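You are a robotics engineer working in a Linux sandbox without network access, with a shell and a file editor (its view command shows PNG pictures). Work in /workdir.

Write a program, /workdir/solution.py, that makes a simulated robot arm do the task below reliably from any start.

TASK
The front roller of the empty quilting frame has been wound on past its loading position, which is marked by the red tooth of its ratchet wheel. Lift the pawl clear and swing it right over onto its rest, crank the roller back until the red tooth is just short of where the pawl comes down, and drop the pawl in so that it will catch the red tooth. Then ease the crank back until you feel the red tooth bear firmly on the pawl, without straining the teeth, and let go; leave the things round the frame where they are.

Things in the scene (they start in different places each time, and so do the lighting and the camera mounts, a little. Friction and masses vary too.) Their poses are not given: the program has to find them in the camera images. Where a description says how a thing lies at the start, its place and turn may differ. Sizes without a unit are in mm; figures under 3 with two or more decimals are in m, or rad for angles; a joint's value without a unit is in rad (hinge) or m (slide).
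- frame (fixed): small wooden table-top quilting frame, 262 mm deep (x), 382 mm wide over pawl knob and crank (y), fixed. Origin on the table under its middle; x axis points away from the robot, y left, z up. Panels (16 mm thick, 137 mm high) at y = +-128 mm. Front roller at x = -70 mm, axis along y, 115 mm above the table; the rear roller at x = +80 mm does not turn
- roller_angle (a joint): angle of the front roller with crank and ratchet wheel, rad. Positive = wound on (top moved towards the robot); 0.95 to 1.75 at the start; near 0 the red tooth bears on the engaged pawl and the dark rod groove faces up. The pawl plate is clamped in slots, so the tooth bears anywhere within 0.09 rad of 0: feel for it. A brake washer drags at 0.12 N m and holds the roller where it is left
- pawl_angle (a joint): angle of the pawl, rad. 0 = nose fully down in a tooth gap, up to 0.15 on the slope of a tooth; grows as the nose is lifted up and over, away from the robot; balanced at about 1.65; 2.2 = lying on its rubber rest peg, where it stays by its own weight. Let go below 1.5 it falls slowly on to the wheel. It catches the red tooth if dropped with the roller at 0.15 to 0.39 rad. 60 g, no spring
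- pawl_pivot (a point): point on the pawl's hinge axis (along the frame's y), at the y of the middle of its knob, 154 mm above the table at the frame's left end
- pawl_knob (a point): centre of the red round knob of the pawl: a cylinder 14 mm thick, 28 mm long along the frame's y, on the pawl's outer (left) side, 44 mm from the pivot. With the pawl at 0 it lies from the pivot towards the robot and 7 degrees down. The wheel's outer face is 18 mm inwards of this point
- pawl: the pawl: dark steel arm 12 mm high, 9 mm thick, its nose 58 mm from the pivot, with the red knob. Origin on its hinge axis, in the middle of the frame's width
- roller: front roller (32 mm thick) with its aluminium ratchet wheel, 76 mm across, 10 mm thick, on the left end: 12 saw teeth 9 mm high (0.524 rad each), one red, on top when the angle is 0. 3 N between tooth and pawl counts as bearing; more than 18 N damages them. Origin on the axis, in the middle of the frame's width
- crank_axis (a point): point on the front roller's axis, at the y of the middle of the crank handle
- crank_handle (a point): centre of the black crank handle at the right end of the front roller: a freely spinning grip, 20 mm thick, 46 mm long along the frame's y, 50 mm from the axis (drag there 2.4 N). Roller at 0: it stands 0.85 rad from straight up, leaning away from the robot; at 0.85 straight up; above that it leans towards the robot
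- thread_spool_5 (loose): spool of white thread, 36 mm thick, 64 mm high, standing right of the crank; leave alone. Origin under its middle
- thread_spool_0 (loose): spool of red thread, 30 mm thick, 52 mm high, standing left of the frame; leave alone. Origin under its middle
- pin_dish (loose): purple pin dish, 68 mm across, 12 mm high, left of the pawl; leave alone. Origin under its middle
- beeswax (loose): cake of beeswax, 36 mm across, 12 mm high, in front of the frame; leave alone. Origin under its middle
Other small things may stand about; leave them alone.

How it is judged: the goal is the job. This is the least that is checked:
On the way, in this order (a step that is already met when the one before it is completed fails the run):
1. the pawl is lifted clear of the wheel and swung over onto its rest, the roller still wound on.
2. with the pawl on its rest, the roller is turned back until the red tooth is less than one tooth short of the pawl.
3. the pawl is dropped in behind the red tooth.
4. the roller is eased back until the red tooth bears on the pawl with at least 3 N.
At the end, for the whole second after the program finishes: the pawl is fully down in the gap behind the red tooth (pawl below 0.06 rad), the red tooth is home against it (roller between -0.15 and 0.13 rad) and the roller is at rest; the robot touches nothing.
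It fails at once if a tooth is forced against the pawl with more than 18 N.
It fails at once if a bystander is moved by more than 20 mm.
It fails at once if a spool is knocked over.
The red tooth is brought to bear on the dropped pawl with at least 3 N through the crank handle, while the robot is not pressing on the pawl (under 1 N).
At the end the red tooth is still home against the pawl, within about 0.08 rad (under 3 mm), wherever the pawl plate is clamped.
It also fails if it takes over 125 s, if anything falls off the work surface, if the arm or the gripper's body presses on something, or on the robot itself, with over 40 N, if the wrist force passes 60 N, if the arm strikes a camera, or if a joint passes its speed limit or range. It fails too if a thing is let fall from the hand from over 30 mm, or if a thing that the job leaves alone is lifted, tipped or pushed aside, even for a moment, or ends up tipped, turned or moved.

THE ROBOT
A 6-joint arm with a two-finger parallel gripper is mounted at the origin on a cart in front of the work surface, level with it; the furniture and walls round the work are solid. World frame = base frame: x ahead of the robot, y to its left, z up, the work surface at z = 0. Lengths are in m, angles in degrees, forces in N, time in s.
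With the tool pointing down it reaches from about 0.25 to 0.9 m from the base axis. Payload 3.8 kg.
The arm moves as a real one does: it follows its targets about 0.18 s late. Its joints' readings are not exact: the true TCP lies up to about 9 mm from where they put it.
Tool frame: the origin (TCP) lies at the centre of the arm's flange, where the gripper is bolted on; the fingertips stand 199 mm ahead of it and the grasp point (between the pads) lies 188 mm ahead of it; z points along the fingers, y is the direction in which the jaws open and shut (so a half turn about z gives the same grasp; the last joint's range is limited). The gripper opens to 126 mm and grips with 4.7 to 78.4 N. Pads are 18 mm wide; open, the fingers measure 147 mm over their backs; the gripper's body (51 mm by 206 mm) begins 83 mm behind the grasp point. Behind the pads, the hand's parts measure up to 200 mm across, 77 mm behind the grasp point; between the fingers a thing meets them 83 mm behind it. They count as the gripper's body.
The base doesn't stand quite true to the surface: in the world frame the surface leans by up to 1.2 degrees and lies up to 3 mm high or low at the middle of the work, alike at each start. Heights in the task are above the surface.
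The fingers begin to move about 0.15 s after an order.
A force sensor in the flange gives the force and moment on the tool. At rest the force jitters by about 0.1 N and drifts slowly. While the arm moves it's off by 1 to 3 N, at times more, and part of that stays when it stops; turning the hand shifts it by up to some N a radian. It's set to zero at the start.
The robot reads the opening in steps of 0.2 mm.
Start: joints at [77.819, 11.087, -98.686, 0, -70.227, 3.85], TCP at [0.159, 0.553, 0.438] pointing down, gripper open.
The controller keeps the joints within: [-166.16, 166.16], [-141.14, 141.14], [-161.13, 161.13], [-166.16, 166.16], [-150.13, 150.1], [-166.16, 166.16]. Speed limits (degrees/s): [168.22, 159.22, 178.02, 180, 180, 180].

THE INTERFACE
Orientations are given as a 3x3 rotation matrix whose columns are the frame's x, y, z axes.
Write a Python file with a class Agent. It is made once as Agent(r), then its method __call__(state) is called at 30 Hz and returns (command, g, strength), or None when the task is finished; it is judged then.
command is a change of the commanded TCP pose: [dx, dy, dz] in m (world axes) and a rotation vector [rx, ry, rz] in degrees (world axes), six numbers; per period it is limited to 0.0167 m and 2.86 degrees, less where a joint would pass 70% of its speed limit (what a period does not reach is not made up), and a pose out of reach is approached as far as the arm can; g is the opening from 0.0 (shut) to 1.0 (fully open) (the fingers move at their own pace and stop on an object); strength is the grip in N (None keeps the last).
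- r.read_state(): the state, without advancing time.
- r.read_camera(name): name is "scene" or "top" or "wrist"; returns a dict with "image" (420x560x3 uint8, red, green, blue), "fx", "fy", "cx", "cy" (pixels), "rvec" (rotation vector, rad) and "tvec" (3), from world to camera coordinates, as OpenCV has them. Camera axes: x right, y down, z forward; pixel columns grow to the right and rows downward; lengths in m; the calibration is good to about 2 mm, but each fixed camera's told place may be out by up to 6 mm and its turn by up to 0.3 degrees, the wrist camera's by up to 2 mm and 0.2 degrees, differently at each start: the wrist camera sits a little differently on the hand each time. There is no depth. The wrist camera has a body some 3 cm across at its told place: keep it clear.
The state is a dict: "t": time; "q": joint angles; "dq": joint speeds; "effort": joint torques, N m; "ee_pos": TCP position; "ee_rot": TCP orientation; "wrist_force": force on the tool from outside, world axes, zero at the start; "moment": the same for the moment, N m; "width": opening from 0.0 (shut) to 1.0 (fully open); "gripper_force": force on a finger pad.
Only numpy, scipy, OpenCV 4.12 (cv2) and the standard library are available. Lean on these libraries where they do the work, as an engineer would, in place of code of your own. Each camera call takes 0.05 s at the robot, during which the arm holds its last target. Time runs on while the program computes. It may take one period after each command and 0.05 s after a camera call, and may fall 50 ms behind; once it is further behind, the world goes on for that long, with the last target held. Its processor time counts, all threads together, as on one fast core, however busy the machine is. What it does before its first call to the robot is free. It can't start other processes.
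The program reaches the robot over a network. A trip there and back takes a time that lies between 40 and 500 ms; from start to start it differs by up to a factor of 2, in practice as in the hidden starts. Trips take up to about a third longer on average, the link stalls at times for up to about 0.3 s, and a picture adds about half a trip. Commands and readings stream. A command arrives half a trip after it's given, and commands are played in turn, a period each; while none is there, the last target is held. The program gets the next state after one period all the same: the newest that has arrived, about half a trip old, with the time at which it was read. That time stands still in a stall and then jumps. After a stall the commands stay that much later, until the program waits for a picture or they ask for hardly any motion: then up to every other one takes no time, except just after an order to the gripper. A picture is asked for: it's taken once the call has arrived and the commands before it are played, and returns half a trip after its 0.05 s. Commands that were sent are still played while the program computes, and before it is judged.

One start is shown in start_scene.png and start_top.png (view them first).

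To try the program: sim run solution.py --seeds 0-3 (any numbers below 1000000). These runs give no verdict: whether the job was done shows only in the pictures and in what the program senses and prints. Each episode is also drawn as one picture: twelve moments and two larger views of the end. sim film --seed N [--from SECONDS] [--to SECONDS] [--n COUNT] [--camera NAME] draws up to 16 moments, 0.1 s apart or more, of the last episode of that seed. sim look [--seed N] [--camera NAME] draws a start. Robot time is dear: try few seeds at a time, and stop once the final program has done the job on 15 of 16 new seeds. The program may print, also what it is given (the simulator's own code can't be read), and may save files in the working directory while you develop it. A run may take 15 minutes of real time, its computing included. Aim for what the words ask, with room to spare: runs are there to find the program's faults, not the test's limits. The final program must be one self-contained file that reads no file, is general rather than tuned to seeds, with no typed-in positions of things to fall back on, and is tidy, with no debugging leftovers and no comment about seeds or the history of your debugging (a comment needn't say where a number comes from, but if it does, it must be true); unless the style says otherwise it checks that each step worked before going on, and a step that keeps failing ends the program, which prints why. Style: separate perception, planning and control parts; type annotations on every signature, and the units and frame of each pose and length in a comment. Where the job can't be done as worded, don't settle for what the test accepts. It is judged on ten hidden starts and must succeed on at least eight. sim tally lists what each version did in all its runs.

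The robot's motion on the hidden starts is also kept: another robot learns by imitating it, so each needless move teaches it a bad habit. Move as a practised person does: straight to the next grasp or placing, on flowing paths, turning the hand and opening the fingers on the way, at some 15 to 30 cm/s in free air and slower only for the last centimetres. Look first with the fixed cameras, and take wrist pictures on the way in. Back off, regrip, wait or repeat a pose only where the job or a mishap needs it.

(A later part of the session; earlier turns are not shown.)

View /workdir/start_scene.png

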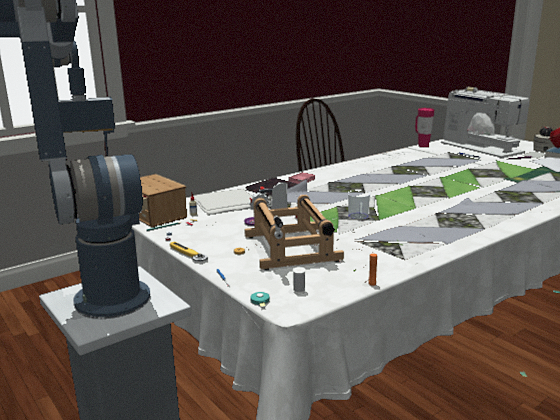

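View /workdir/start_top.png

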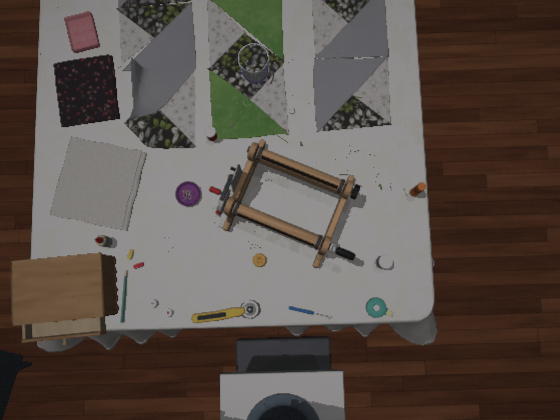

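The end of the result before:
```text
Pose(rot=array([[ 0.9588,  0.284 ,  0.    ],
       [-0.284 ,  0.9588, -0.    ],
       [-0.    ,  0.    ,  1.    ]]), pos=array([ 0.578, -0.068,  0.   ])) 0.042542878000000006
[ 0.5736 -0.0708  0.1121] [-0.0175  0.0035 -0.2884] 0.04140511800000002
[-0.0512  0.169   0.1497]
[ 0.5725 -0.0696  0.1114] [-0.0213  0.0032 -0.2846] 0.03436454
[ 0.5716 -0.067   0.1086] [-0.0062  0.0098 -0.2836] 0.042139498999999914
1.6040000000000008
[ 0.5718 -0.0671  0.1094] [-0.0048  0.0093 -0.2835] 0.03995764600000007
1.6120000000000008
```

```bash
cd /workdir; cat > show.py <<'E'
import pickle,sys,glob,numpy as np
np.set_printoptions(precision=1,suppress=True,linewidth=200,formatter={'float':lambda x:f'{x:6.1f}'})
f=sorted(glob.glob('data/run_*'))[int(sys.argv[1])];log,pics,ex=pickle.load(open(f,'rb'))
R,p=ex['right'] if 'right' in ex else ex['left'];step=int(sys.argv[2]);t0=float(sys.argv[3]);t1=float(sys.argv[4])
for s in log[::step]:
    if t0<=s['t']<=t1: print(f"{s['t']:.2f} {s['mark'][-22:]:8s}",(s['target']-p)@R*1e3,(s['meas']-p)@R*1e3,'F',s['wrist_force']@R,f"w {s['width']*126:.1f} g {s['gripper_force']:.1f}")
E
sim run dev.py --seeds 0; python3 show.py -1 3 2 60
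```

```text
seed 0: ran (39.21 s, 0.06 s of it while the program computed)
  peaks (forces smoothed over 0.04 s; joint_speed as a share of its limit): {'wrist_N': 17.02, 'joint_speed': 0.18}
  printed:
    left [ 0.5723 -0.0729 -0.0036] [ 0.578 -0.068  0.   ] [ -1.1224   0.2632 -16.4719] knob [-0.0512  0.169   0.1496] 0.023023818255022338 -0.007387965630429649
    rest [0.0095 0.169  0.1949] [0.014  0.169  0.1925]
    right [ 0.5708 -0.0674 -0.0062] [ -0.3194   0.4118 -16.1911] 1.6200000000000008
    roller 0.3080000000000004
    down [-0.0506  0.169   0.1622] [-0.0514  0.169   0.153 ]
    stop -0.20133333333333306
    roller -0.12799999999999984
    /workdir/data/run_1799220358136134128_265.pkl
seed 0 drawn, picture: /workdir/pics/film_4_0.png
1 run
2.08 follow   [-206.6  272.6  238.0] [-313.2  330.4  245.3] F [  -0.3   -0.2   -1.7] w 36.1 g 0.0
2.17 follow   [-182.4  258.9  236.9] [-289.0  317.1  244.4] F [  -1.4   -0.3   -1.5] w 36.1 g 0.0
2.27 follow   [-158.2  245.2  235.8] [-266.8  304.7  243.5] F [  -0.7    0.4   -0.8] w 36.1 g 0.0
2.38 follow   [-133.9  231.5  234.7] [-240.7  290.0  242.4] F [  -1.2   -0.7   -1.7] w 36.1 g 0.0
2.48 follow   [-109.8  217.8  233.7] [-216.6  276.4  241.3] F [  -1.0   -0.0   -2.1] w 36.1 g 0.0
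2.57 follow   [ -86.9  204.9  232.6] [-194.4  264.0  240.3] F [  -0.1   -0.5   -1.4] w 36.1 g 0.0
2.66 follow   [ -67.8  194.1  231.8] [-172.3  251.5  239.3] F [  -0.3   -0.1   -2.0] w 36.1 g 0.0
2.77 follow   [ -54.6  186.6  231.2] [-146.2  236.7  238.2] F [   0.3    1.6   -3.3] w 36.1 g 0.0
2.88 follow   [ -47.7  182.7  230.9] [-120.7  221.6  237.3] F [   0.5   -0.7   -2.3] w 36.1 g 0.0
2.98 follow   [ -45.4  181.4  230.8] [ -98.7  207.9  236.6] F [   0.5   -0.6   -2.1] w 36.1 g 0.0
3.06 follow   [ -45.1  181.2  230.8] [ -82.7  197.6  236.0] F [   0.7   -0.5   -1.4] w 36.1 g 0.0
3.55 follow   [ -45.1  181.2  230.6] [ -46.6  182.2  231.9] F [  -0.4   -0.4   -2.2] w 36.1 g 0.0
3.65 follow   [ -45.2  180.7  229.3] [ -46.1  182.3  231.9] F [  -0.6   -0.4   -2.4] w 36.1 g 0.0
3.74 follow   [ -45.5  179.3  225.4] [ -45.8  182.3  231.9] F [  -0.6   -0.6   -2.4] w 36.1 g 0.0
3.86 follow   [ -46.0  176.8  217.8] [ -45.2  182.2  231.8] F [  -0.6   -0.6   -2.1] w 36.1 g 0.0
3.96 follow   [ -46.7  173.7  206.7] [ -42.7  182.1  231.2] F [  -0.9   -0.2   -2.2] w 36.1 g 0.0
4.06 follow   [ -47.3  170.6  193.3] [ -41.3  182.8  228.7] F [   0.1    0.2   -1.3] w 36.1 g 0.0
4.16 follow   [ -47.7  168.3  179.3] [ -43.0  181.2  224.8] F [   0.3   -1.1   -1.7] w 36.1 g 0.0
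4.26 follow   [ -48.0  167.0  166.9] [ -44.0  178.5  218.9] F [   0.6   -0.7   -0.6] w 36.1 g 0.0
4.36 follow   [ -48.0  166.5  157.7] [ -44.5  175.6  209.6] F [  -0.2   -0.1   -1.4] w 36.1 g 0.0
4.45 follow   [ -48.0  166.4  152.3] [ -45.2  172.7  198.5] F [   0.3    0.5   -1.5] w 36.1 g 0.0
4.55 follow   [ -48.0  166.4  150.1] [ -46.0  169.7  185.2] F [   0.4    1.0   -1.3] w 36.1 g 0.0
4.66 follow   [ -48.0  166.4  149.7] [ -46.6  167.3  171.7] F [   0.4   -0.6   -0.9] w 36.1 g 0.0
4.76 grip1    [ -48.0  166.4  149.7] [ -46.9  165.9  161.9] F [   0.1   -0.8   -0.9] w 36.1 g 0.0
4.84 grip1    [ -48.0  166.4  149.7] [ -47.1  165.6  156.6] F [  -0.1   -0.3   -0.4] w 36.1 g 0.0
4.95 grip1    [ -48.0  166.4  149.7] [ -47.2  166.3  153.5] F [  -0.0    0.2   -0.6] w 36.1 g 0.0
5.05 grip1    [ -48.0  166.4  149.7] [ -47.2  167.2  152.6] F [  -0.3   -0.1    0.0] w 36.1 g 0.0
5.15 grip1    [ -48.0  166.4  149.7] [ -47.3  167.6  152.2] F [  -0.5   -0.3   -0.2] w 31.0 g 0.0
5.26 swing    [ -48.0  166.4  149.7] [ -47.9  167.7  151.8] F [  -6.0   -2.2    3.4] w 13.6 g 6.0
5.35 swing    [ -48.1  166.4  150.3] [ -48.0  167.6  151.7] F [  -3.0   -0.1    5.2] w 13.6 g 6.0
5.44 swing    [ -48.2  166.4  152.8] [ -48.0  167.6  151.7] F [  -3.3   -0.4    5.0] w 13.6 g 6.0
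5.55 swing    [ -48.1  166.5  158.1] [ -48.0  167.6  151.7] F [  -2.9   -0.5    5.1] w 13.6 g 6.0
5.66 swing    [ -46.9  166.6  165.3] [ -48.0  167.6  151.7] F [  -2.8   -0.3    4.8] w 13.6 g 6.0
5.75 swing    [ -44.3  166.7  172.6] [ -48.0  167.6  151.7] F [  -2.9   -0.4    4.6] w 13.6 g 6.0
5.84 swing    [ -40.4  166.7  179.4] [ -48.0  167.6  151.7] F [  -2.7   -0.5    4.9] w 13.6 g 6.0
5.95 swing    [ -35.3  166.8  185.4] [ -48.6  167.3  153.3] F [   6.1    5.9   -2.1] w 13.6 g 6.0
6.06 swing    [ -29.3  166.8  190.4] [ -48.5  166.7  159.8] F [   1.7    4.5   -2.7] w 13.6 g 6.0
6.16 swing    [ -22.5  166.8  194.3] [ -47.2  166.3  167.2] F [  -4.5    4.4   -1.1] w 13.6 g 6.0
6.25 swing    [ -15.2  166.8  196.9] [ -45.2  166.4  173.7] F [ -11.3    4.2    2.1] w 13.6 g 6.0
6.36 swing    [  -7.4  166.8  198.2] [ -41.0  166.5  181.3] F [ -12.4    2.4    4.2] w 15.7 g 6.0
6.44 swing    [   0.3  166.8  198.0] [ -36.1  166.6  188.0] F [ -12.8    0.2    5.9] w 17.8 g 6.0
6.55 swing    [   7.0  166.7  196.8] [ -28.5  166.8  195.7] F [ -13.3   -3.2   11.1] w 19.7 g 6.0
6.66 swing    [  11.2  166.7  195.5] [ -18.9  167.5  199.4] F [  -2.6    0.3    2.3] w 13.6 g 6.0
6.75 swing    [  12.8  166.7  194.8] [ -11.5  167.6  200.5] F [  -2.7   -1.4    2.1] w 13.6 g 6.0
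6.86 swing    [  13.0  166.7  194.8] [  -2.6  167.8  199.8] F [  -1.7   -2.2    2.3] w 13.6 g 6.0
6.95 rel      [  13.0  166.7  194.8] [   3.9  167.9  198.2] F [  -1.9   -1.5    1.6] w 13.6 g 6.0
7.06 rel      [  13.0  166.7  194.8] [   9.0  167.9  196.3] F [  -1.6   -0.6    1.0] w 13.6 g 6.0
7.53 move     [  13.0  166.7  195.1] [  12.8  167.8  196.1] F [  -0.0    0.2   -0.4] w 35.7 g 0.0
7.64 move     [  13.0  166.6  197.7] [  12.9  167.8  196.2] F [   0.1    0.3   -0.4] w 36.1 g 0.0
7.73 move     [  12.9  166.4  205.5] [  12.9  167.7  196.2] F [   0.1    0.4   -0.3] w 36.1 g 0.0
7.84 move     [  13.0  164.9  220.4] [  13.0  167.7  196.3] F [   0.2    0.3   -0.4] w 36.3 g 0.0
7.94 move     [  13.8  158.2  240.8] [  12.8  167.6  196.5] F [  -0.3    0.3   -0.4] w 42.8 g 0.0
8.04 move     [  11.5  135.0  248.2] [  12.3  167.3  197.6] F [  -0.2    0.4   -0.7] w 43.8 g 0.0
8.14 move     [   4.5  108.5  248.4] [  11.5  166.3  201.0] F [  -0.6   -0.1   -1.5] w 44.0 g 0.0
8.24 move     [  -3.0   82.1  248.0] [  11.6  164.4  213.3] F [  -0.2    0.7   -1.2] w 44.0 g 0.0
8.33 move     [ -10.7   55.7  247.3] [  13.8  159.2  231.5] F [   0.8    0.0    0.9] w 44.0 g 0.0
8.43 move     [ -18.6   29.4  246.4] [  16.1  144.1  247.7] F [   0.3    0.4    1.5] w 44.0 g 0.0
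8.53 move     [ -26.5    3.1  245.5] [  10.8  119.4  252.9] F [   0.2    1.6   -0.3] w 44.0 g 0.0
8.63 move     [ -34.5  -23.2  244.4] [   0.4   91.6  252.2] F [   0.8   -1.3   -1.5] w 44.0 g 0.0
8.72 move     [ -42.6  -49.5  243.3] [  -7.8   67.1  251.6] F [   1.0    0.7    0.6] w 44.0 g 0.0
8.83 move     [ -50.7  -75.7  242.2] [ -16.0   38.9  251.1] F [  -0.3    0.4   -1.1] w 44.0 g 0.0
8.93 move     [ -58.8 -101.9  240.9] [ -23.8   12.3  250.4] F [  -1.9   -0.3    0.0] w 44.0 g 0.0
9.03 move     [ -66.9 -127.9  239.7] [ -31.8  -13.9  249.4] F [   0.3   -0.7    1.8] w 44.0 g 0.0
9.14 move     [ -74.3 -151.6  238.6] [ -40.6  -42.2  248.2] F [   0.7    0.4    0.5] w 44.0 g 0.0
9.24 move     [ -80.2 -170.3  237.6] [ -48.8  -68.4  247.0] F [   0.1    0.6   -0.8] w 44.0 g 0.0
9.33 move     [ -83.9 -182.3  237.0] [ -56.2  -92.3  245.9] F [   0.8    0.3   -1.0] w 44.0 g 0.0
9.44 move     [ -85.7 -187.8  236.7] [ -65.0 -120.2  244.6] F [  -0.5    0.6    1.2] w 44.0 g 0.0
9.53 move     [ -86.1 -189.2  236.7] [ -71.4 -140.2  243.7] F [  -0.2    0.2   -0.7] w 44.0 g 0.0
9.63 move     [ -86.2 -189.3  236.7] [ -78.5 -162.3  242.6] F [   0.9   -0.6   -0.1] w 44.0 g 0.0
10.19 move     [ -86.3 -189.2  236.3] [ -86.1 -188.0  238.2] F [   0.1    0.7    0.0] w 44.0 g 0.0
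10.30 move     [ -87.2 -188.6  234.4] [ -86.1 -188.1  238.1] F [   0.1    0.1    0.0] w 44.0 g 0.0
10.39 move     [ -89.3 -187.1  229.5] [ -86.1 -188.2  238.1] F [  -0.0    0.4   -0.5] w 44.0 g 0.0
10.50 move     [ -92.7 -184.8  221.0] [ -86.2 -188.4  238.0] F [   0.0    0.5    0.1] w 44.0 g 0.0
10.59 move     [ -96.6 -182.1  209.1] [ -86.3 -188.5  237.6] F [   0.2    0.5    0.3] w 44.0 g 0.0
10.69 move     [-100.2 -179.5  195.3] [ -86.9 -188.4  235.9] F [   0.6    0.2    0.7] w 44.0 g 0.0
10.80 move     [-102.8 -177.7  181.1] [ -88.9 -188.1  231.1] F [  -0.2   -0.8    0.4] w 44.0 g 0.0
10.90 move     [-104.2 -176.6  168.5] [ -92.3 -187.7  223.5] F [   0.9   -0.1   -0.0] w 44.0 g 0.0
10.99 move     [-104.7 -176.2  159.0] [ -95.7 -186.6  214.6] F [  -0.3   -0.8   -0.0] w 44.0 g 0.0
11.08 move     [-104.8 -176.0  153.5] [ -98.8 -183.0  203.4] F [   0.1   -0.6   -0.7] w 44.0 g 0.0
11.20 move     [-104.8 -176.0  151.3] [-102.1 -179.2  186.4] F [  -1.3    0.7   -0.7] w 44.0 g 0.0
11.30 move     [-104.8 -176.0  150.9] [-104.1 -177.1  172.8] F [  -0.5   -0.5    0.1] w 44.0 g 0.0
11.40 grip2    [-104.8 -176.0  150.9] [-105.0 -176.0  162.5] F [  -0.0   -0.3   -0.7] w 44.0 g 0.0
11.49 grip2    [-104.8 -176.0  150.9] [-105.2 -175.6  156.7] F [  -0.5    0.2   -1.3] w 44.0 g 0.0
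11.59 grip2    [-104.8 -176.0  150.9] [-104.9 -175.4  153.7] F [  -0.3    0.3    0.1] w 44.0 g 0.0
11.70 grip2    [-104.8 -176.0  150.9] [-104.6 -175.4  152.8] F [  -0.1   -0.1   -0.1] w 44.0 g 0.0
11.79 grip2    [-104.8 -176.0  150.9] [-104.4 -175.3  152.7] F [   0.2    0.1   -0.4] w 37.8 g 0.0
11.89 crank    [-104.8 -176.0  150.9] [-104.3 -175.3  152.6] F [   5.3   -0.7   -4.0] w 19.3 g 10.1
11.99 crank    [-104.5 -176.0  151.2] [-104.2 -175.3  152.5] F [   0.8   -0.1   -1.8] w 19.3 g 10.0
12.10 crank    [-103.0 -176.0  152.6] [-104.2 -175.3  152.5] F [   0.7   -0.4   -2.1] w 19.3 g 10.0
12.20 crank    [ -99.6 -176.0  155.3] [-104.2 -175.3  152.5] F [   0.8   -0.2   -1.9] w 19.3 g 10.0
12.29 crank    [ -94.7 -176.0  158.5] [-104.2 -175.3  152.3] F [  -0.4   -0.6    3.7] w 19.3 g 10.0
12.39 crank    [ -89.0 -176.0  161.2] [-104.4 -175.3  152.0] F [  -2.9   -1.2    6.1] w 19.3 g 10.0
12.49 crank    [ -83.0 -176.0  163.3] [-104.7 -175.3  151.6] F [  -5.6   -2.1    9.8] w 19.3 g 10.0
12.59 crank    [ -76.8 -176.0  164.5] [-104.7 -175.3  151.8] F [  -6.3   -1.8    0.3] w 19.3 g 10.0
12.70 crank    [ -70.5 -176.0  165.0] [-101.5 -175.2  154.3] F [ -11.6   -6.3    7.5] w 19.3 g 10.0
12.79 crank    [ -64.2 -176.0  164.7] [ -96.1 -175.3  157.1] F [ -10.5   -3.9    8.5] w 19.3 g 10.0
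12.89 crank    [ -58.0 -176.0  163.5] [ -89.2 -175.3  159.9] F [  -8.6   -4.2    9.9] w 19.3 g 10.0
12.99 crank    [ -52.0 -176.0  161.7] [ -82.2 -175.4  161.8] F [  -6.7   -4.3   11.4] w 19.3 g 10.0
13.09 crank    [ -47.0 -176.0  159.4] [ -75.2 -175.4  162.9] F [  -5.1   -3.2   12.6] w 19.3 g 10.0
13.19 crank    [ -43.9 -176.0  157.7] [ -68.0 -175.5  163.2] F [  -3.0   -3.2   12.9] w 19.3 g 10.0
13.28 crank    [ -42.8 -176.0  156.9] [ -62.0 -175.5  162.7] F [  -1.6   -4.6   12.2] w 19.3 g 10.0
13.40 crank    [ -42.6 -176.0  156.8] [ -55.1 -175.6  161.1] F [   0.5   -4.9   13.2] w 19.3 g 10.0
13.48 rel      [ -42.6 -176.0  156.8] [ -51.1 -175.6  159.7] F [   1.6   -4.7   13.6] w 19.3 g 10.0
13.59 rel      [ -42.6 -176.0  156.8] [ -47.7 -175.6  158.0] F [   3.4   -5.6   12.9] w 19.3 g 10.0
13.70 rel      [ -42.6 -176.0  156.8] [ -45.7 -175.6  156.8] F [   4.3   -5.5   12.7] w 19.3 g 10.0
14.17 move     [ -42.6 -176.0  157.2] [ -45.4 -175.0  155.5] F [  -0.5    0.4    0.1] w 43.6 g 0.0
14.27 move     [ -42.6 -176.0  159.8] [ -44.5 -175.0  156.1] F [  -0.7   -0.4   -0.2] w 44.0 g 0.0
14.38 move     [ -42.5 -175.3  167.6] [ -43.4 -175.1  157.0] F [  -0.2   -0.2   -0.0] w 44.0 g 0.0
14.47 move     [ -41.9 -171.6  182.1] [ -42.9 -175.2  157.3] F [  -0.1   -0.1   -0.2] w 43.6 g 0.0
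14.57 move     [ -39.8 -160.4  200.5] [ -42.5 -175.2  157.6] F [  -0.3   -0.2   -0.2] w 37.1 g 0.0
14.68 move     [ -36.2 -140.6  216.9] [ -42.7 -175.2  158.6] F [  -0.0   -0.1   -1.3] w 36.1 g 0.0
14.76 move     [ -31.6 -116.2  228.5] [ -43.8 -174.3  162.9] F [  -0.3   -0.3   -1.6] w 36.1 g 0.0
14.86 move     [ -26.6  -90.1  236.1] [ -43.1 -170.9  175.8] F [  -1.0   -1.3   -1.7] w 36.1 g 0.0
14.97 move     [ -21.6  -63.5  241.0] [ -39.9 -161.4  195.3] F [  -0.9   -1.2    0.4] w 36.1 g 0.0
15.07 move     [ -16.5  -36.5  243.9] [ -35.8 -145.2  212.2] F [  -0.7   -0.4    0.9] w 36.1 g 0.0
15.17 move     [ -11.3   -9.5  245.6] [ -31.3 -123.2  225.4] F [  -1.5    0.3    0.4] w 36.1 g 0.0
15.28 move     [  -6.2   17.6  246.9] [ -26.2  -96.0  235.8] F [   0.4   -0.2   -0.6] w 36.1 g 0.0
15.38 move     [  -1.2   44.7  248.0] [ -21.1  -69.4  244.7] F [   0.7   -1.0    0.6] w 36.1 g 0.0
15.47 move     [   3.8   71.8  248.8] [ -16.0  -42.3  250.0] F [   0.0   -0.5    0.3] w 36.1 g 0.0
15.57 move     [   8.6   98.9  249.2] [ -11.7  -17.3  252.1] F [   0.6   -0.6   -0.0] w 36.1 g 0.0
15.67 move     [  13.2  126.1  248.9] [  -7.0   10.0  253.5] F [   1.2    0.1   -0.7] w 36.1 g 0.0
15.77 move     [  16.5  152.2  245.0] [  -2.2   37.4  254.7] F [   0.3   -0.3   -0.1] w 36.1 g 0.0
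15.88 move     [  16.7  163.6  225.0] [   2.9   67.0  255.9] F [   0.5   -0.0   -0.5] w 36.1 g 0.0
15.97 move     [  16.8  166.0  207.8] [   7.2   92.1  256.5] F [  -0.1    0.5   -0.9] w 36.1 g 0.0
16.07 move     [  16.9  166.6  197.7] [  11.8  119.4  256.4] F [   0.9   -0.5    0.4] w 36.1 g 0.0
16.17 move     [  16.9  166.6  193.6] [  14.9  144.6  252.6] F [   0.7    0.7    1.3] w 36.1 g 0.0
16.27 move     [  16.9  166.6  192.8] [  16.2  160.3  238.4] F [   0.2    0.2   -0.9] w 36.1 g 0.0
16.37 grip3    [  16.9  166.6  192.8] [  18.0  166.8  221.1] F [   0.7   -0.4   -0.2] w 36.1 g 0.0
16.40 grip3    [  16.9  166.6  192.8] [  17.8  167.3  215.4] F [  -0.8   -0.6   -0.3] w 36.1 g 0.0
16.56 grip3    [  16.9  166.6  192.8] [  16.2  166.5  198.3] F [  -0.4   -0.3   -1.0] w 36.1 g 0.0
16.68 grip3    [  16.9  166.6  192.8] [  17.0  166.6  195.8] F [  -0.4    0.3   -0.1] w 36.1 g 0.0
16.77 grip3    [  16.9  166.6  192.8] [  17.6  166.8  195.6] F [  -0.4   -0.1   -0.3] w 34.4 g 0.0
16.87 grip3    [  16.9  166.6  192.8] [  17.6  167.3  195.4] F [  -0.0    0.1   -0.1] w 17.0 g 0.0
16.96 swing    [  16.7  166.6  192.9] [  16.8  167.5  194.8] F [  -5.4   -2.5    8.9] w 13.6 g 6.0
17.07 swing    [  15.2  166.6  193.7] [  16.7  167.5  194.8] F [  -4.7   -3.4    8.8] w 13.6 g 6.0
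17.18 swing    [  11.2  166.7  195.5] [  16.7  167.5  194.8] F [  -4.8   -3.2    9.0] w 13.6 g 6.0
17.27 swing    [   4.7  166.7  197.3] [  16.7  167.5  194.8] F [  -4.8   -3.1    8.9] w 13.6 g 6.0
17.37 swing    [  -3.0  166.8  198.3] [  16.7  167.5  194.8] F [  -4.9   -3.3    8.9] w 13.6 g 6.0
17.46 swing    [ -10.7  166.8  197.8] [  16.5  167.6  194.6] F [  -0.3   -0.8    9.1] w 13.6 g 6.0
17.57 swing    [ -18.3  166.8  196.0] [  15.3  167.8  193.5] F [   6.4    0.8    8.5] w 13.6 g 6.0
17.68 swing    [ -25.4  166.8  192.8] [  10.1  167.8  194.0] F [   4.2    2.2    8.8] w 13.6 g 6.0
17.77 swing    [ -31.9  166.8  188.5] [   3.3  167.7  195.0] F [   2.1    3.3    4.4] w 13.6 g 6.0
17.88 swing    [ -37.5  166.8  183.1] [  -5.7  167.5  194.7] F [   2.4    3.0    0.6] w 13.6 g 6.0
17.98 swing    [ -42.1  166.7  176.8] [ -14.1  167.1  194.3] F [   1.1    2.8    1.0] w 13.6 g 6.0
18.07 swing    [ -45.4  166.6  170.0] [ -21.5  167.1  193.3] F [   2.1    3.1   -1.4] w 13.6 g 6.0
< truncated lines 159-197 >
....6 -174.8  159.6] F [   0.8    5.1    6.3] w 19.3 g 10.0
22.45 ease     [ -43.9 -176.0  157.6] [ -43.6 -174.8  159.6] F [   0.9    5.0    6.1] w 19.3 g 10.0
22.56 ease     [ -43.7 -176.0  157.5] [ -43.6 -174.8  159.6] F [   1.0    4.8    6.1] w 19.3 g 10.0
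22.66 ease     [ -43.5 -176.0  157.4] [ -43.6 -174.8  159.6] F [   0.9    5.0    6.1] w 19.3 g 10.0
22.75 ease     [ -43.4 -176.0  157.3] [ -43.6 -174.8  159.6] F [   1.0    5.1    5.9] w 19.3 g 10.0
22.86 ease     [ -43.2 -176.0  157.2] [ -43.6 -174.8  159.6] F [   1.1    5.1    6.0] w 19.3 g 10.0
22.95 ease     [ -43.0 -176.0  157.1] [ -43.3 -174.9  159.3] F [   2.4    5.1    8.9] w 19.3 g 10.0
23.05 ease     [ -42.9 -176.0  157.0] [ -43.0 -174.9  159.0] F [   3.5    5.0   10.9] w 19.3 g 10.0
23.15 ease     [ -42.7 -176.0  156.9] [ -42.8 -174.9  158.9] F [   4.5    5.5   11.4] w 19.3 g 10.0
23.26 ease     [ -42.5 -176.0  156.8] [ -42.6 -174.9  158.7] F [   4.8    4.9   12.2] w 19.3 g 10.0
23.36 ease     [ -42.3 -176.0  156.7] [ -42.5 -174.9  158.5] F [   5.4    4.7   13.0] w 19.3 g 10.0
23.45 ease     [ -42.2 -176.0  156.5] [ -42.5 -174.9  158.3] F [   5.4    4.4   12.3] w 19.3 g 10.0
23.56 ease     [ -42.0 -176.0  156.4] [ -42.5 -174.9  158.0] F [   6.6    4.4   12.2] w 19.3 g 10.0
23.66 ease     [ -41.9 -176.0  156.3] [ -42.5 -174.9  157.8] F [   5.8    4.1   11.4] w 19.3 g 10.0
23.75 ease     [ -41.7 -176.0  156.2] [ -42.5 -174.9  157.5] F [   6.6    4.0   11.3] w 19.3 g 10.0
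23.86 ease     [ -41.5 -176.0  156.1] [ -42.5 -174.9  157.3] F [   6.2    4.1   10.9] w 19.3 g 10.0
23.96 ease     [ -41.4 -176.0  156.0] [ -42.5 -174.9  157.0] F [   7.4    4.3   11.6] w 19.3 g 10.0
24.05 ease     [ -41.2 -176.0  155.9] [ -42.5 -174.9  156.8] F [   6.1    4.1   11.7] w 19.3 g 10.0
24.16 ease     [ -41.0 -176.0  155.8] [ -42.5 -174.9  156.6] F [   7.3    3.9   11.7] w 19.3 g 10.0
24.26 ease     [ -40.9 -176.0  155.6] [ -42.5 -174.9  156.3] F [   7.1    4.0   10.5] w 19.3 g 10.0
24.36 ease     [ -40.7 -176.0  155.5] [ -42.5 -174.9  156.1] F [   7.5    3.7   11.6] w 19.3 g 10.0
24.46 ease     [ -40.5 -176.0  155.4] [ -42.4 -174.9  155.9] F [   5.2    3.6   11.6] w 19.3 g 10.0
24.56 ease     [ -40.4 -176.0  155.3] [ -42.3 -174.9  155.8] F [   4.9    4.2   12.2] w 19.3 g 10.0
24.66 ease     [ -40.2 -176.0  155.2] [ -42.2 -174.9  155.7] F [   5.0    4.8   12.3] w 19.3 g 10.0
24.74 ease     [ -40.1 -176.0  155.0] [ -42.1 -174.9  155.7] F [   4.8    4.3   12.4] w 19.3 g 10.0
24.86 ease     [ -39.9 -176.0  154.9] [ -41.9 -174.9  155.6] F [   5.4    5.1   12.4] w 19.3 g 10.0
24.96 ease     [ -39.7 -176.0  154.8] [ -41.8 -174.9  155.5] F [   4.9    5.2   12.4] w 19.3 g 10.0
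25.06 ease     [ -39.6 -176.0  154.7] [ -41.7 -174.9  155.4] F [   5.4    5.3   12.7] w 19.3 g 10.0
25.15 ease     [ -39.4 -176.0  154.6] [ -41.6 -174.9  155.3] F [   5.5    5.5   12.4] w 19.3 g 10.0
25.25 ease     [ -39.3 -176.0  154.4] [ -41.2 -175.0  155.1] F [   5.2    5.8   11.4] w 19.3 g 10.0
25.36 ease     [ -39.1 -176.0  154.3] [ -41.1 -175.0  154.8] F [   5.5    5.9   12.0] w 19.3 g 10.0
25.45 ease     [ -39.0 -176.0  154.2] [ -41.1 -175.0  154.6] F [   5.6    5.9   12.5] w 19.3 g 10.0
25.56 ease     [ -38.8 -176.0  154.1] [ -40.9 -175.0  154.5] F [   4.4    6.4   10.9] w 19.3 g 10.0
25.66 ease     [ -38.6 -176.0  153.9] [ -40.8 -175.0  154.4] F [   4.9    6.6   11.5] w 19.3 g 10.0
25.76 ease     [ -38.5 -176.0  153.8] [ -40.7 -175.0  154.3] F [   5.0    6.8   11.9] w 19.3 g 10.0
25.85 ease     [ -38.3 -176.0  153.7] [ -40.5 -175.0  154.2] F [   5.1    6.7   11.9] w 19.3 g 10.0
25.96 ease     [ -38.2 -176.0  153.6] [ -40.4 -175.0  154.1] F [   5.2    6.8   12.0] w 19.3 g 10.0
26.05 ease     [ -38.0 -176.0  153.4] [ -40.3 -174.9  154.0] F [   5.2    3.9   12.2] w 19.3 g 10.0
26.16 ease     [ -37.9 -176.0  153.3] [ -40.0 -174.9  153.9] F [   5.1    4.1   10.5] w 19.3 g 10.0
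26.26 ease     [ -37.7 -176.0  153.2] [ -39.8 -175.0  153.7] F [   5.6    4.6   12.0] w 19.3 g 10.0
26.35 ease     [ -37.6 -176.0  153.0] [ -39.7 -175.0  153.5] F [   6.2    4.9   11.6] w 19.3 g 10.0
26.45 ease     [ -37.4 -176.0  152.9] [ -39.5 -175.0  153.4] F [   4.6    5.3   10.3] w 19.3 g 10.0
26.56 ease     [ -37.3 -176.0  152.8] [ -39.3 -175.0  153.3] F [   5.0    6.0   11.0] w 19.3 g 10.0
26.66 ease     [ -37.1 -176.0  152.7] [ -39.2 -175.0  153.2] F [   5.1    6.0   11.3] w 19.3 g 10.0
26.75 ease     [ -37.0 -176.0  152.5] [ -39.1 -175.0  153.1] F [   5.3    5.8   11.0] w 19.3 g 10.0
26.84 ease     [ -36.8 -176.0  152.4] [ -39.0 -175.0  153.0] F [   5.3    5.9   11.4] w 19.3 g 10.0
26.92 ease     [ -36.7 -176.0  152.3] [ -38.9 -175.0  152.9] F [   5.5    6.1   11.2] w 19.3 g 10.0
26.92 ease     [ -36.5 -176.0  152.1] [ -38.9 -175.0  152.9] F [   5.5    6.1   11.2] w 19.3 g 10.0
27.16 ease     [ -36.4 -176.0  152.0] [ -38.4 -175.0  152.5] F [   5.8    7.1   11.0] w 19.3 g 10.0
27.26 ease     [ -36.2 -176.0  151.9] [ -38.3 -175.0  152.4] F [   6.2    7.6   11.2] w 19.3 g 10.0
27.35 ease     [ -36.1 -176.0  151.7] [ -38.3 -175.0  152.4] F [   6.4    7.3   11.4] w 19.3 g 10.0
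27.46 ease     [ -35.9 -176.0  151.6] [ -38.1 -175.0  152.2] F [   5.4    7.6   10.6] w 19.3 g 10.0
27.55 ease     [ -35.8 -176.0  151.4] [ -37.9 -175.0  152.0] F [   5.6    8.1   10.8] w 19.3 g 10.0
27.66 ease     [ -35.6 -176.0  151.3] [ -37.7 -175.0  151.9] F [   5.8    5.1   11.0] w 19.3 g 10.0
27.76 ease     [ -35.5 -176.0  151.2] [ -37.6 -175.0  151.8] F [   5.8    5.3   10.9] w 19.3 g 10.0
27.86 ease     [ -35.3 -176.0  151.0] [ -37.4 -175.0  151.7] F [   5.9    5.2   11.0] w 19.3 g 10.0
27.96 ease     [ -35.2 -176.0  150.9] [ -37.2 -175.0  151.5] F [   5.2    5.7   10.1] w 19.3 g 10.0
28.06 ease     [ -35.0 -176.0  150.8] [ -37.0 -175.0  151.2] F [   6.5    6.0   11.5] w 19.3 g 10.0
28.15 ease     [ -34.9 -176.0  150.6] [ -36.8 -175.0  151.1] F [   6.3    6.3   10.6] w 19.3 g 10.0
28.25 ease     [ -34.8 -176.0  150.5] [ -36.7 -175.0  151.0] F [   5.6    6.5   10.1] w 19.3 g 10.0
28.36 ease     [ -34.6 -176.0  150.3] [ -36.6 -175.0  150.9] F [   5.9    7.0   10.7] w 19.3 g 10.0
28.42 ease     [ -34.5 -176.0  150.2] [ -36.5 -175.0  150.8] F [   5.6    7.1   11.0] w 19.3 g 10.0
28.42 ease     [ -34.3 -176.0  150.0] [ -36.5 -175.0  150.8] F [   5.6    7.1   11.0] w 19.3 g 10.0
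28.42 ease     [ -34.2 -176.0  149.9] [ -36.5 -175.0  150.8] F [   5.6    7.1   11.0] w 19.3 g 10.0
28.76 ease     [ -34.1 -176.0  149.8] [ -36.2 -175.1  150.5] F [   6.5    7.7   11.0] w 19.3 g 10.0
28.85 ease     [ -33.9 -176.0  149.6] [ -36.2 -175.1  150.5] F [   6.7    7.8   10.9] w 19.3 g 10.0
28.96 ease     [ -33.8 -176.0  149.5] [ -35.9 -175.1  150.3] F [   5.9    8.3   10.2] w 19.3 g 10.0
29.05 ease     [ -33.6 -176.0  149.3] [ -35.7 -175.1  150.0] F [   6.8    8.4   11.3] w 19.3 g 10.0
29.16 ease     [ -33.5 -176.0  149.2] [ -35.4 -175.1  149.8] F [   6.6    8.3   10.4] w 19.3 g 10.0
29.26 ease     [ -33.4 -176.0  149.0] [ -35.3 -175.1  149.6] F [   6.3    8.9   10.3] w 19.3 g 10.0
29.35 ease     [ -33.2 -176.0  148.9] [ -35.2 -175.1  149.5] F [   6.7    9.0   11.0] w 19.3 g 10.0
29.45 ease     [ -33.1 -176.0  148.7] [ -35.1 -175.1  149.4] F [   6.6    9.1   10.5] w 19.3 g 10.0
29.55 ease     [ -33.0 -176.0  148.6] [ -34.9 -175.1  149.3] F [   5.9    6.6    9.4] w 19.3 g 10.0
29.66 ease     [ -32.8 -176.0  148.4] [ -34.6 -175.0  149.0] F [   6.8    6.0   10.0] w 19.3 g 10.0
29.76 ease     [ -32.7 -176.0  148.3] [ -34.5 -175.1  148.8] F [   7.3    6.7   11.0] w 19.3 g 10.0
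29.86 ease     [ -32.6 -176.0  148.1] [ -34.3 -175.1  148.7] F [   6.1    7.2    9.5] w 19.3 g 10.0
29.94 ease     [ -32.4 -176.0  148.0] [ -34.2 -175.1  148.6] F [   6.6    7.2    9.8] w 19.3 g 10.0
30.05 ease     [ -32.3 -176.0  147.8] [ -34.1 -175.1  148.5] F [   6.7    7.5    9.9] w 19.3 g 10.0
30.15 ease     [ -32.2 -176.0  147.7] [ -34.0 -175.1  148.4] F [   6.7    7.1   10.4] w 19.3 g 10.0
30.15 ease     [ -32.0 -176.0  147.5] [ -34.0 -175.1  148.4] F [   6.7    7.1   10.4] w 19.3 g 10.0
30.35 ease     [ -31.9 -176.0  147.4] [ -33.7 -175.1  148.1] F [   6.7    8.0    9.6] w 19.3 g 10.0
30.45 ease     [ -31.8 -176.0  147.2] [ -33.5 -175.1  147.9] F [   6.8    8.1    9.7] w 19.3 g 10.0
30.54 ease     [ -31.7 -176.0  147.1] [ -33.5 -175.1  147.8] F [   7.2    8.2   10.1] w 19.3 g 10.0
30.66 ease     [ -31.5 -176.0  146.9] [ -33.3 -175.1  147.6] F [   8.0    8.2   10.9] w 19.3 g 10.0
30.76 ease     [ -31.4 -176.0  146.8] [ -33.1 -175.1  147.4] F [   6.5    8.9    9.8] w 19.3 g 10.0
30.85 ease     [ -31.3 -176.0  146.6] [ -33.0 -175.1  147.3] F [   7.4    9.2   10.2] w 19.3 g 10.0
30.96 ease     [ -31.1 -176.0  146.5] [ -32.9 -175.1  147.1] F [   7.2    8.8   10.5] w 19.3 g 10.0
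31.06 ease     [ -31.0 -176.0  146.3] [ -32.8 -175.1  147.0] F [   7.4    9.1   10.4] w 19.3 g 10.0
31.15 ease     [ -30.9 -176.0  146.2] [ -32.7 -175.1  146.9] F [   6.9    9.3   10.7] w 19.3 g 10.0
31.26 ease     [ -30.8 -176.0  146.0] [ -32.4 -175.1  146.6] F [   7.2    9.9    9.7] w 19.3 g 10.0
31.35 ease     [ -30.6 -176.0  145.8] [ -32.3 -175.2  146.5] F [   7.9   10.0   10.1] w 19.3 g 10.0
31.46 ease     [ -30.5 -176.0  145.7] [ -32.1 -175.2  146.2] F [   8.0    9.9   10.5] w 19.3 g 10.0
31.56 ease     [ -30.4 -176.0  145.5] [ -32.0 -175.2  146.1] F [   6.9   10.1    9.4] w 19.3 g 10.0
31.65 ease     [ -30.3 -176.0  145.4] [ -31.9 -175.2  146.0] F [   7.4    9.9    9.7] w 19.3 g 10.0
31.74 ease     [ -30.2 -176.0  145.2] [ -31.8 -175.2  145.9] F [   7.4   10.4    9.7] w 19.3 g 10.0
31.85 ease     [ -30.0 -176.0  145.1] [ -31.8 -175.2  145.8] F [   7.5   10.8   10.1] w 19.3 g 10.0
31.96 ease     [ -29.9 -176.0  144.9] [ -31.7 -175.2  145.6] F [   8.0   10.5    9.9] w 19.3 g 10.0
32.06 ease     [ -29.8 -176.0  144.7] [ -31.4 -175.1  145.4] F [   7.0    7.5    9.6] w 19.3 g 10.0
32.16 ease     [ -29.7 -176.0  144.6] [ -31.2 -175.1  145.2] F [   7.7    7.6   10.2] w 19.3 g 10.0
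32.24 ease     [ -29.6 -176.0  144.4] [ -31.1 -175.1  145.0] F [   8.1    7.7    9.8] w 19.3 g 10.0
32.36 ease     [ -29.4 -176.0  144.2] [ -30.9 -175.1  144.8] F [   7.5    8.1    9.4] w 19.3 g 10.0
32.46 ease     [ -29.3 -176.0  144.1] [ -30.8 -175.1  144.7] F [   7.4    8.3    9.5] w 19.3 g 10.0
32.54 ease     [ -29.2 -176.0  143.9] [ -30.8 -175.1  144.6] F [   7.4    8.4    9.4] w 19.3 g 10.0
32.65 ease     [ -29.1 -176.0  143.8] [ -30.7 -175.2  144.5] F [   8.0    8.0    9.6] w 19.3 g 10.0
32.75 ease     [ -29.0 -176.0  143.6] [ -30.6 -175.2  144.4] F [   8.2    8.3    9.9] w 19.3 g 10.0
32.86 ease     [ -28.9 -176.0  143.4] [ -30.4 -175.2  144.1] F [   6.8    8.9    8.7] w 19.3 g 10.0
32.96 ease     [ -28.8 -176.0  143.3] [ -30.2 -175.2  143.9] F [   7.7    8.9    9.0] w 19.3 g 10.0
33.06 ease     [ -28.6 -176.0  143.1] [ -30.1 -175.2  143.7] F [   7.7    9.1   10.1] w 19.3 g 10.0
33.16 ease     [ -28.5 -176.0  142.9] [ -30.0 -175.2  143.5] F [   8.3    9.7   10.4] w 19.3 g 10.0
33.25 ease     [ -28.4 -176.0  142.8] [ -29.9 -175.2  143.4] F [   6.8    9.9    9.9] w 19.3 g 10.0
33.35 ease     [ -28.3 -176.0  142.6] [ -29.9 -175.2  143.3] F [   7.3   10.0   10.7] w 19.3 g 10.0
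33.46 ease     [ -28.2 -176.0  142.4] [ -29.8 -175.2  143.2] F [   6.7   10.5   11.2] w 19.3 g 10.0
33.55 ease     [ -28.1 -176.0  142.3] [ -29.7 -175.2  143.1] F [   6.7   10.5   11.5] w 19.3 g 10.0
33.66 ease     [ -28.0 -176.0  142.1] [ -29.6 -175.2  143.0] F [   6.4   10.5   11.9] w 19.3 g 10.0
33.75 ease     [ -27.9 -176.0  141.9] [ -29.6 -175.2  142.8] F [   7.2    6.8   10.6] w 19.3 g 10.0
33.85 ease     [ -27.8 -176.0  141.8] [ -29.6 -175.2  142.6] F [   6.5    6.5   12.1] w 19.3 g 10.0
33.95 ease     [ -27.7 -176.0  141.6] [ -29.5 -175.2  142.5] F [   5.1    6.9   11.9] w 19.3 g 10.0
34.06 ease     [ -27.6 -176.0  141.4] [ -29.3 -175.3  142.3] F [   5.6    7.3   12.3] w 19.3 g 10.0
34.15 ease     [ -27.4 -176.0  141.3] [ -29.3 -175.3  142.1] F [   5.3    7.4   13.3] w 19.3 g 10.0
34.25 ease     [ -27.3 -176.0  141.1] [ -29.4 -175.3  141.8] F [   6.5    6.7   10.8] w 19.3 g 10.0
34.36 ease     [ -27.2 -176.0  140.9] [ -29.3 -175.3  141.6] F [   6.3    7.2   12.3] w 19.3 g 10.0
34.45 ease     [ -27.1 -176.0  140.7] [ -29.3 -175.3  141.4] F [   4.8    6.9   13.2] w 19.3 g 10.0
34.55 ease     [ -27.0 -176.0  140.6] [ -29.3 -175.3  141.2] F [   6.0    6.8   12.0] w 19.3 g 10.0
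34.65 ease     [ -26.9 -176.0  140.4] [ -29.2 -175.3  141.1] F [   4.0    7.3   13.4] w 19.3 g 10.0
34.76 ease     [ -26.8 -176.0  140.2] [ -29.1 -175.3  141.0] F [   4.1    7.7   14.0] w 19.3 g 10.0
34.84 ease     [ -26.7 -176.0  140.1] [ -29.1 -175.3  140.9] F [   3.7    7.8   14.4] w 19.3 g 10.0
34.95 ease     [ -26.6 -176.0  139.9] [ -29.0 -175.3  140.7] F [   4.3    7.6   13.5] w 19.3 g 10.0
35.06 hold     [ -26.6 -176.0  139.8] [ -29.0 -175.3  140.5] F [   3.1    5.8   14.2] w 19.3 g 10.0
35.16 hold     [ -26.6 -176.0  139.8] [ -29.0 -175.3  140.3] F [   4.6    5.0   13.1] w 19.3 g 10.0
35.25 hold     [ -26.6 -176.0  139.8] [ -28.9 -175.3  140.1] F [   3.3    5.1   14.3] w 19.3 g 10.0
35.35 hold     [ -26.6 -176.0  139.8] [ -28.8 -175.3  139.9] F [   2.1    5.5   14.7] w 19.3 g 10.0
35.44 hold     [ -26.6 -176.0  139.8] [ -28.8 -175.3  139.8] F [   3.2    5.1   13.4] w 19.3 g 10.0
35.55 hold     [ -26.6 -176.0  139.8] [ -28.8 -175.3  139.7] F [   3.3    5.3   14.5] w 19.3 g 10.0
35.66 hold     [ -26.6 -176.0  139.8] [ -28.8 -175.3  139.7] F [   3.4    5.3   14.4] w 19.3 g 10.0
35.75 hold     [ -26.6 -176.0  139.8] [ -28.8 -175.3  139.7] F [   3.4    5.1   14.2] w 19.3 g 10.0
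35.85 hold     [ -26.6 -176.0  139.8] [ -28.8 -175.3  139.7] F [   3.5    5.1   14.4] w 19.3 g 10.0
35.96 hold     [ -26.6 -176.0  139.8] [ -28.8 -175.3  139.7] F [   3.4    5.4   14.3] w 19.3 g 10.0
36.06 rel      [ -26.6 -176.0  139.8] [ -28.8 -175.3  139.7] F [   3.4    5.2   14.2] w 19.3 g 10.0
36.16 rel      [ -26.6 -176.0  139.8] [ -28.8 -175.3  139.7] F [   3.3    5.2   14.4] w 19.3 g 10.0
36.64 rel      [ -26.6 -176.0  139.9] [ -29.5 -175.3  138.5] F [  -0.3   -0.0   -0.5] w 43.4 g 0.0
36.74 rel      [ -26.6 -176.0  140.7] [ -28.7 -175.4  139.1] F [  -0.6    0.2   -0.5] w 43.8 g 0.0
36.83 rel      [ -26.6 -176.0  143.9] [ -27.6 -175.4  139.9] F [  -0.1    0.2    0.3] w 44.0 g 0.0
36.95 rel      [ -26.7 -176.1  150.7] [ -26.9 -175.5  140.3] F [   0.2    0.6    0.2] w 44.0 g 0.0
37.04 rel      [ -26.7 -176.1  161.4] [ -26.7 -175.5  140.5] F [   0.1    0.0   -0.3] w 44.0 g 0.0
37.13 rel      [ -26.8 -176.2  174.1] [ -26.4 -175.5  140.7] F [  -0.1   -0.0   -0.3] w 44.0 g 0.0
37.25 rel      [ -26.9 -176.3  185.8] [ -26.8 -175.5  141.8] F [   0.1   -0.3   -0.4] w 44.0 g 0.0
37.34 rel      [ -26.9 -176.4  194.0] [ -28.0 -175.5  145.7] F [   0.2    0.5   -0.7] w 44.0 g 0.0
37.44 rel      [ -27.0 -176.4  198.2] [ -27.8 -175.6  156.0] F [  -0.1   -0.3   -1.5] w 44.0 g 0.0
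37.54 rel      [ -27.0 -176.4  199.6] [ -26.9 -175.7  169.8] F [   0.3   -1.0   -0.9] w 44.0 g 0.0
37.63 rel      [ -27.0 -176.4  199.8] [ -26.1 -175.9  181.8] F [  -0.4   -0.4   -0.4] w 44.0 g 0.0
```

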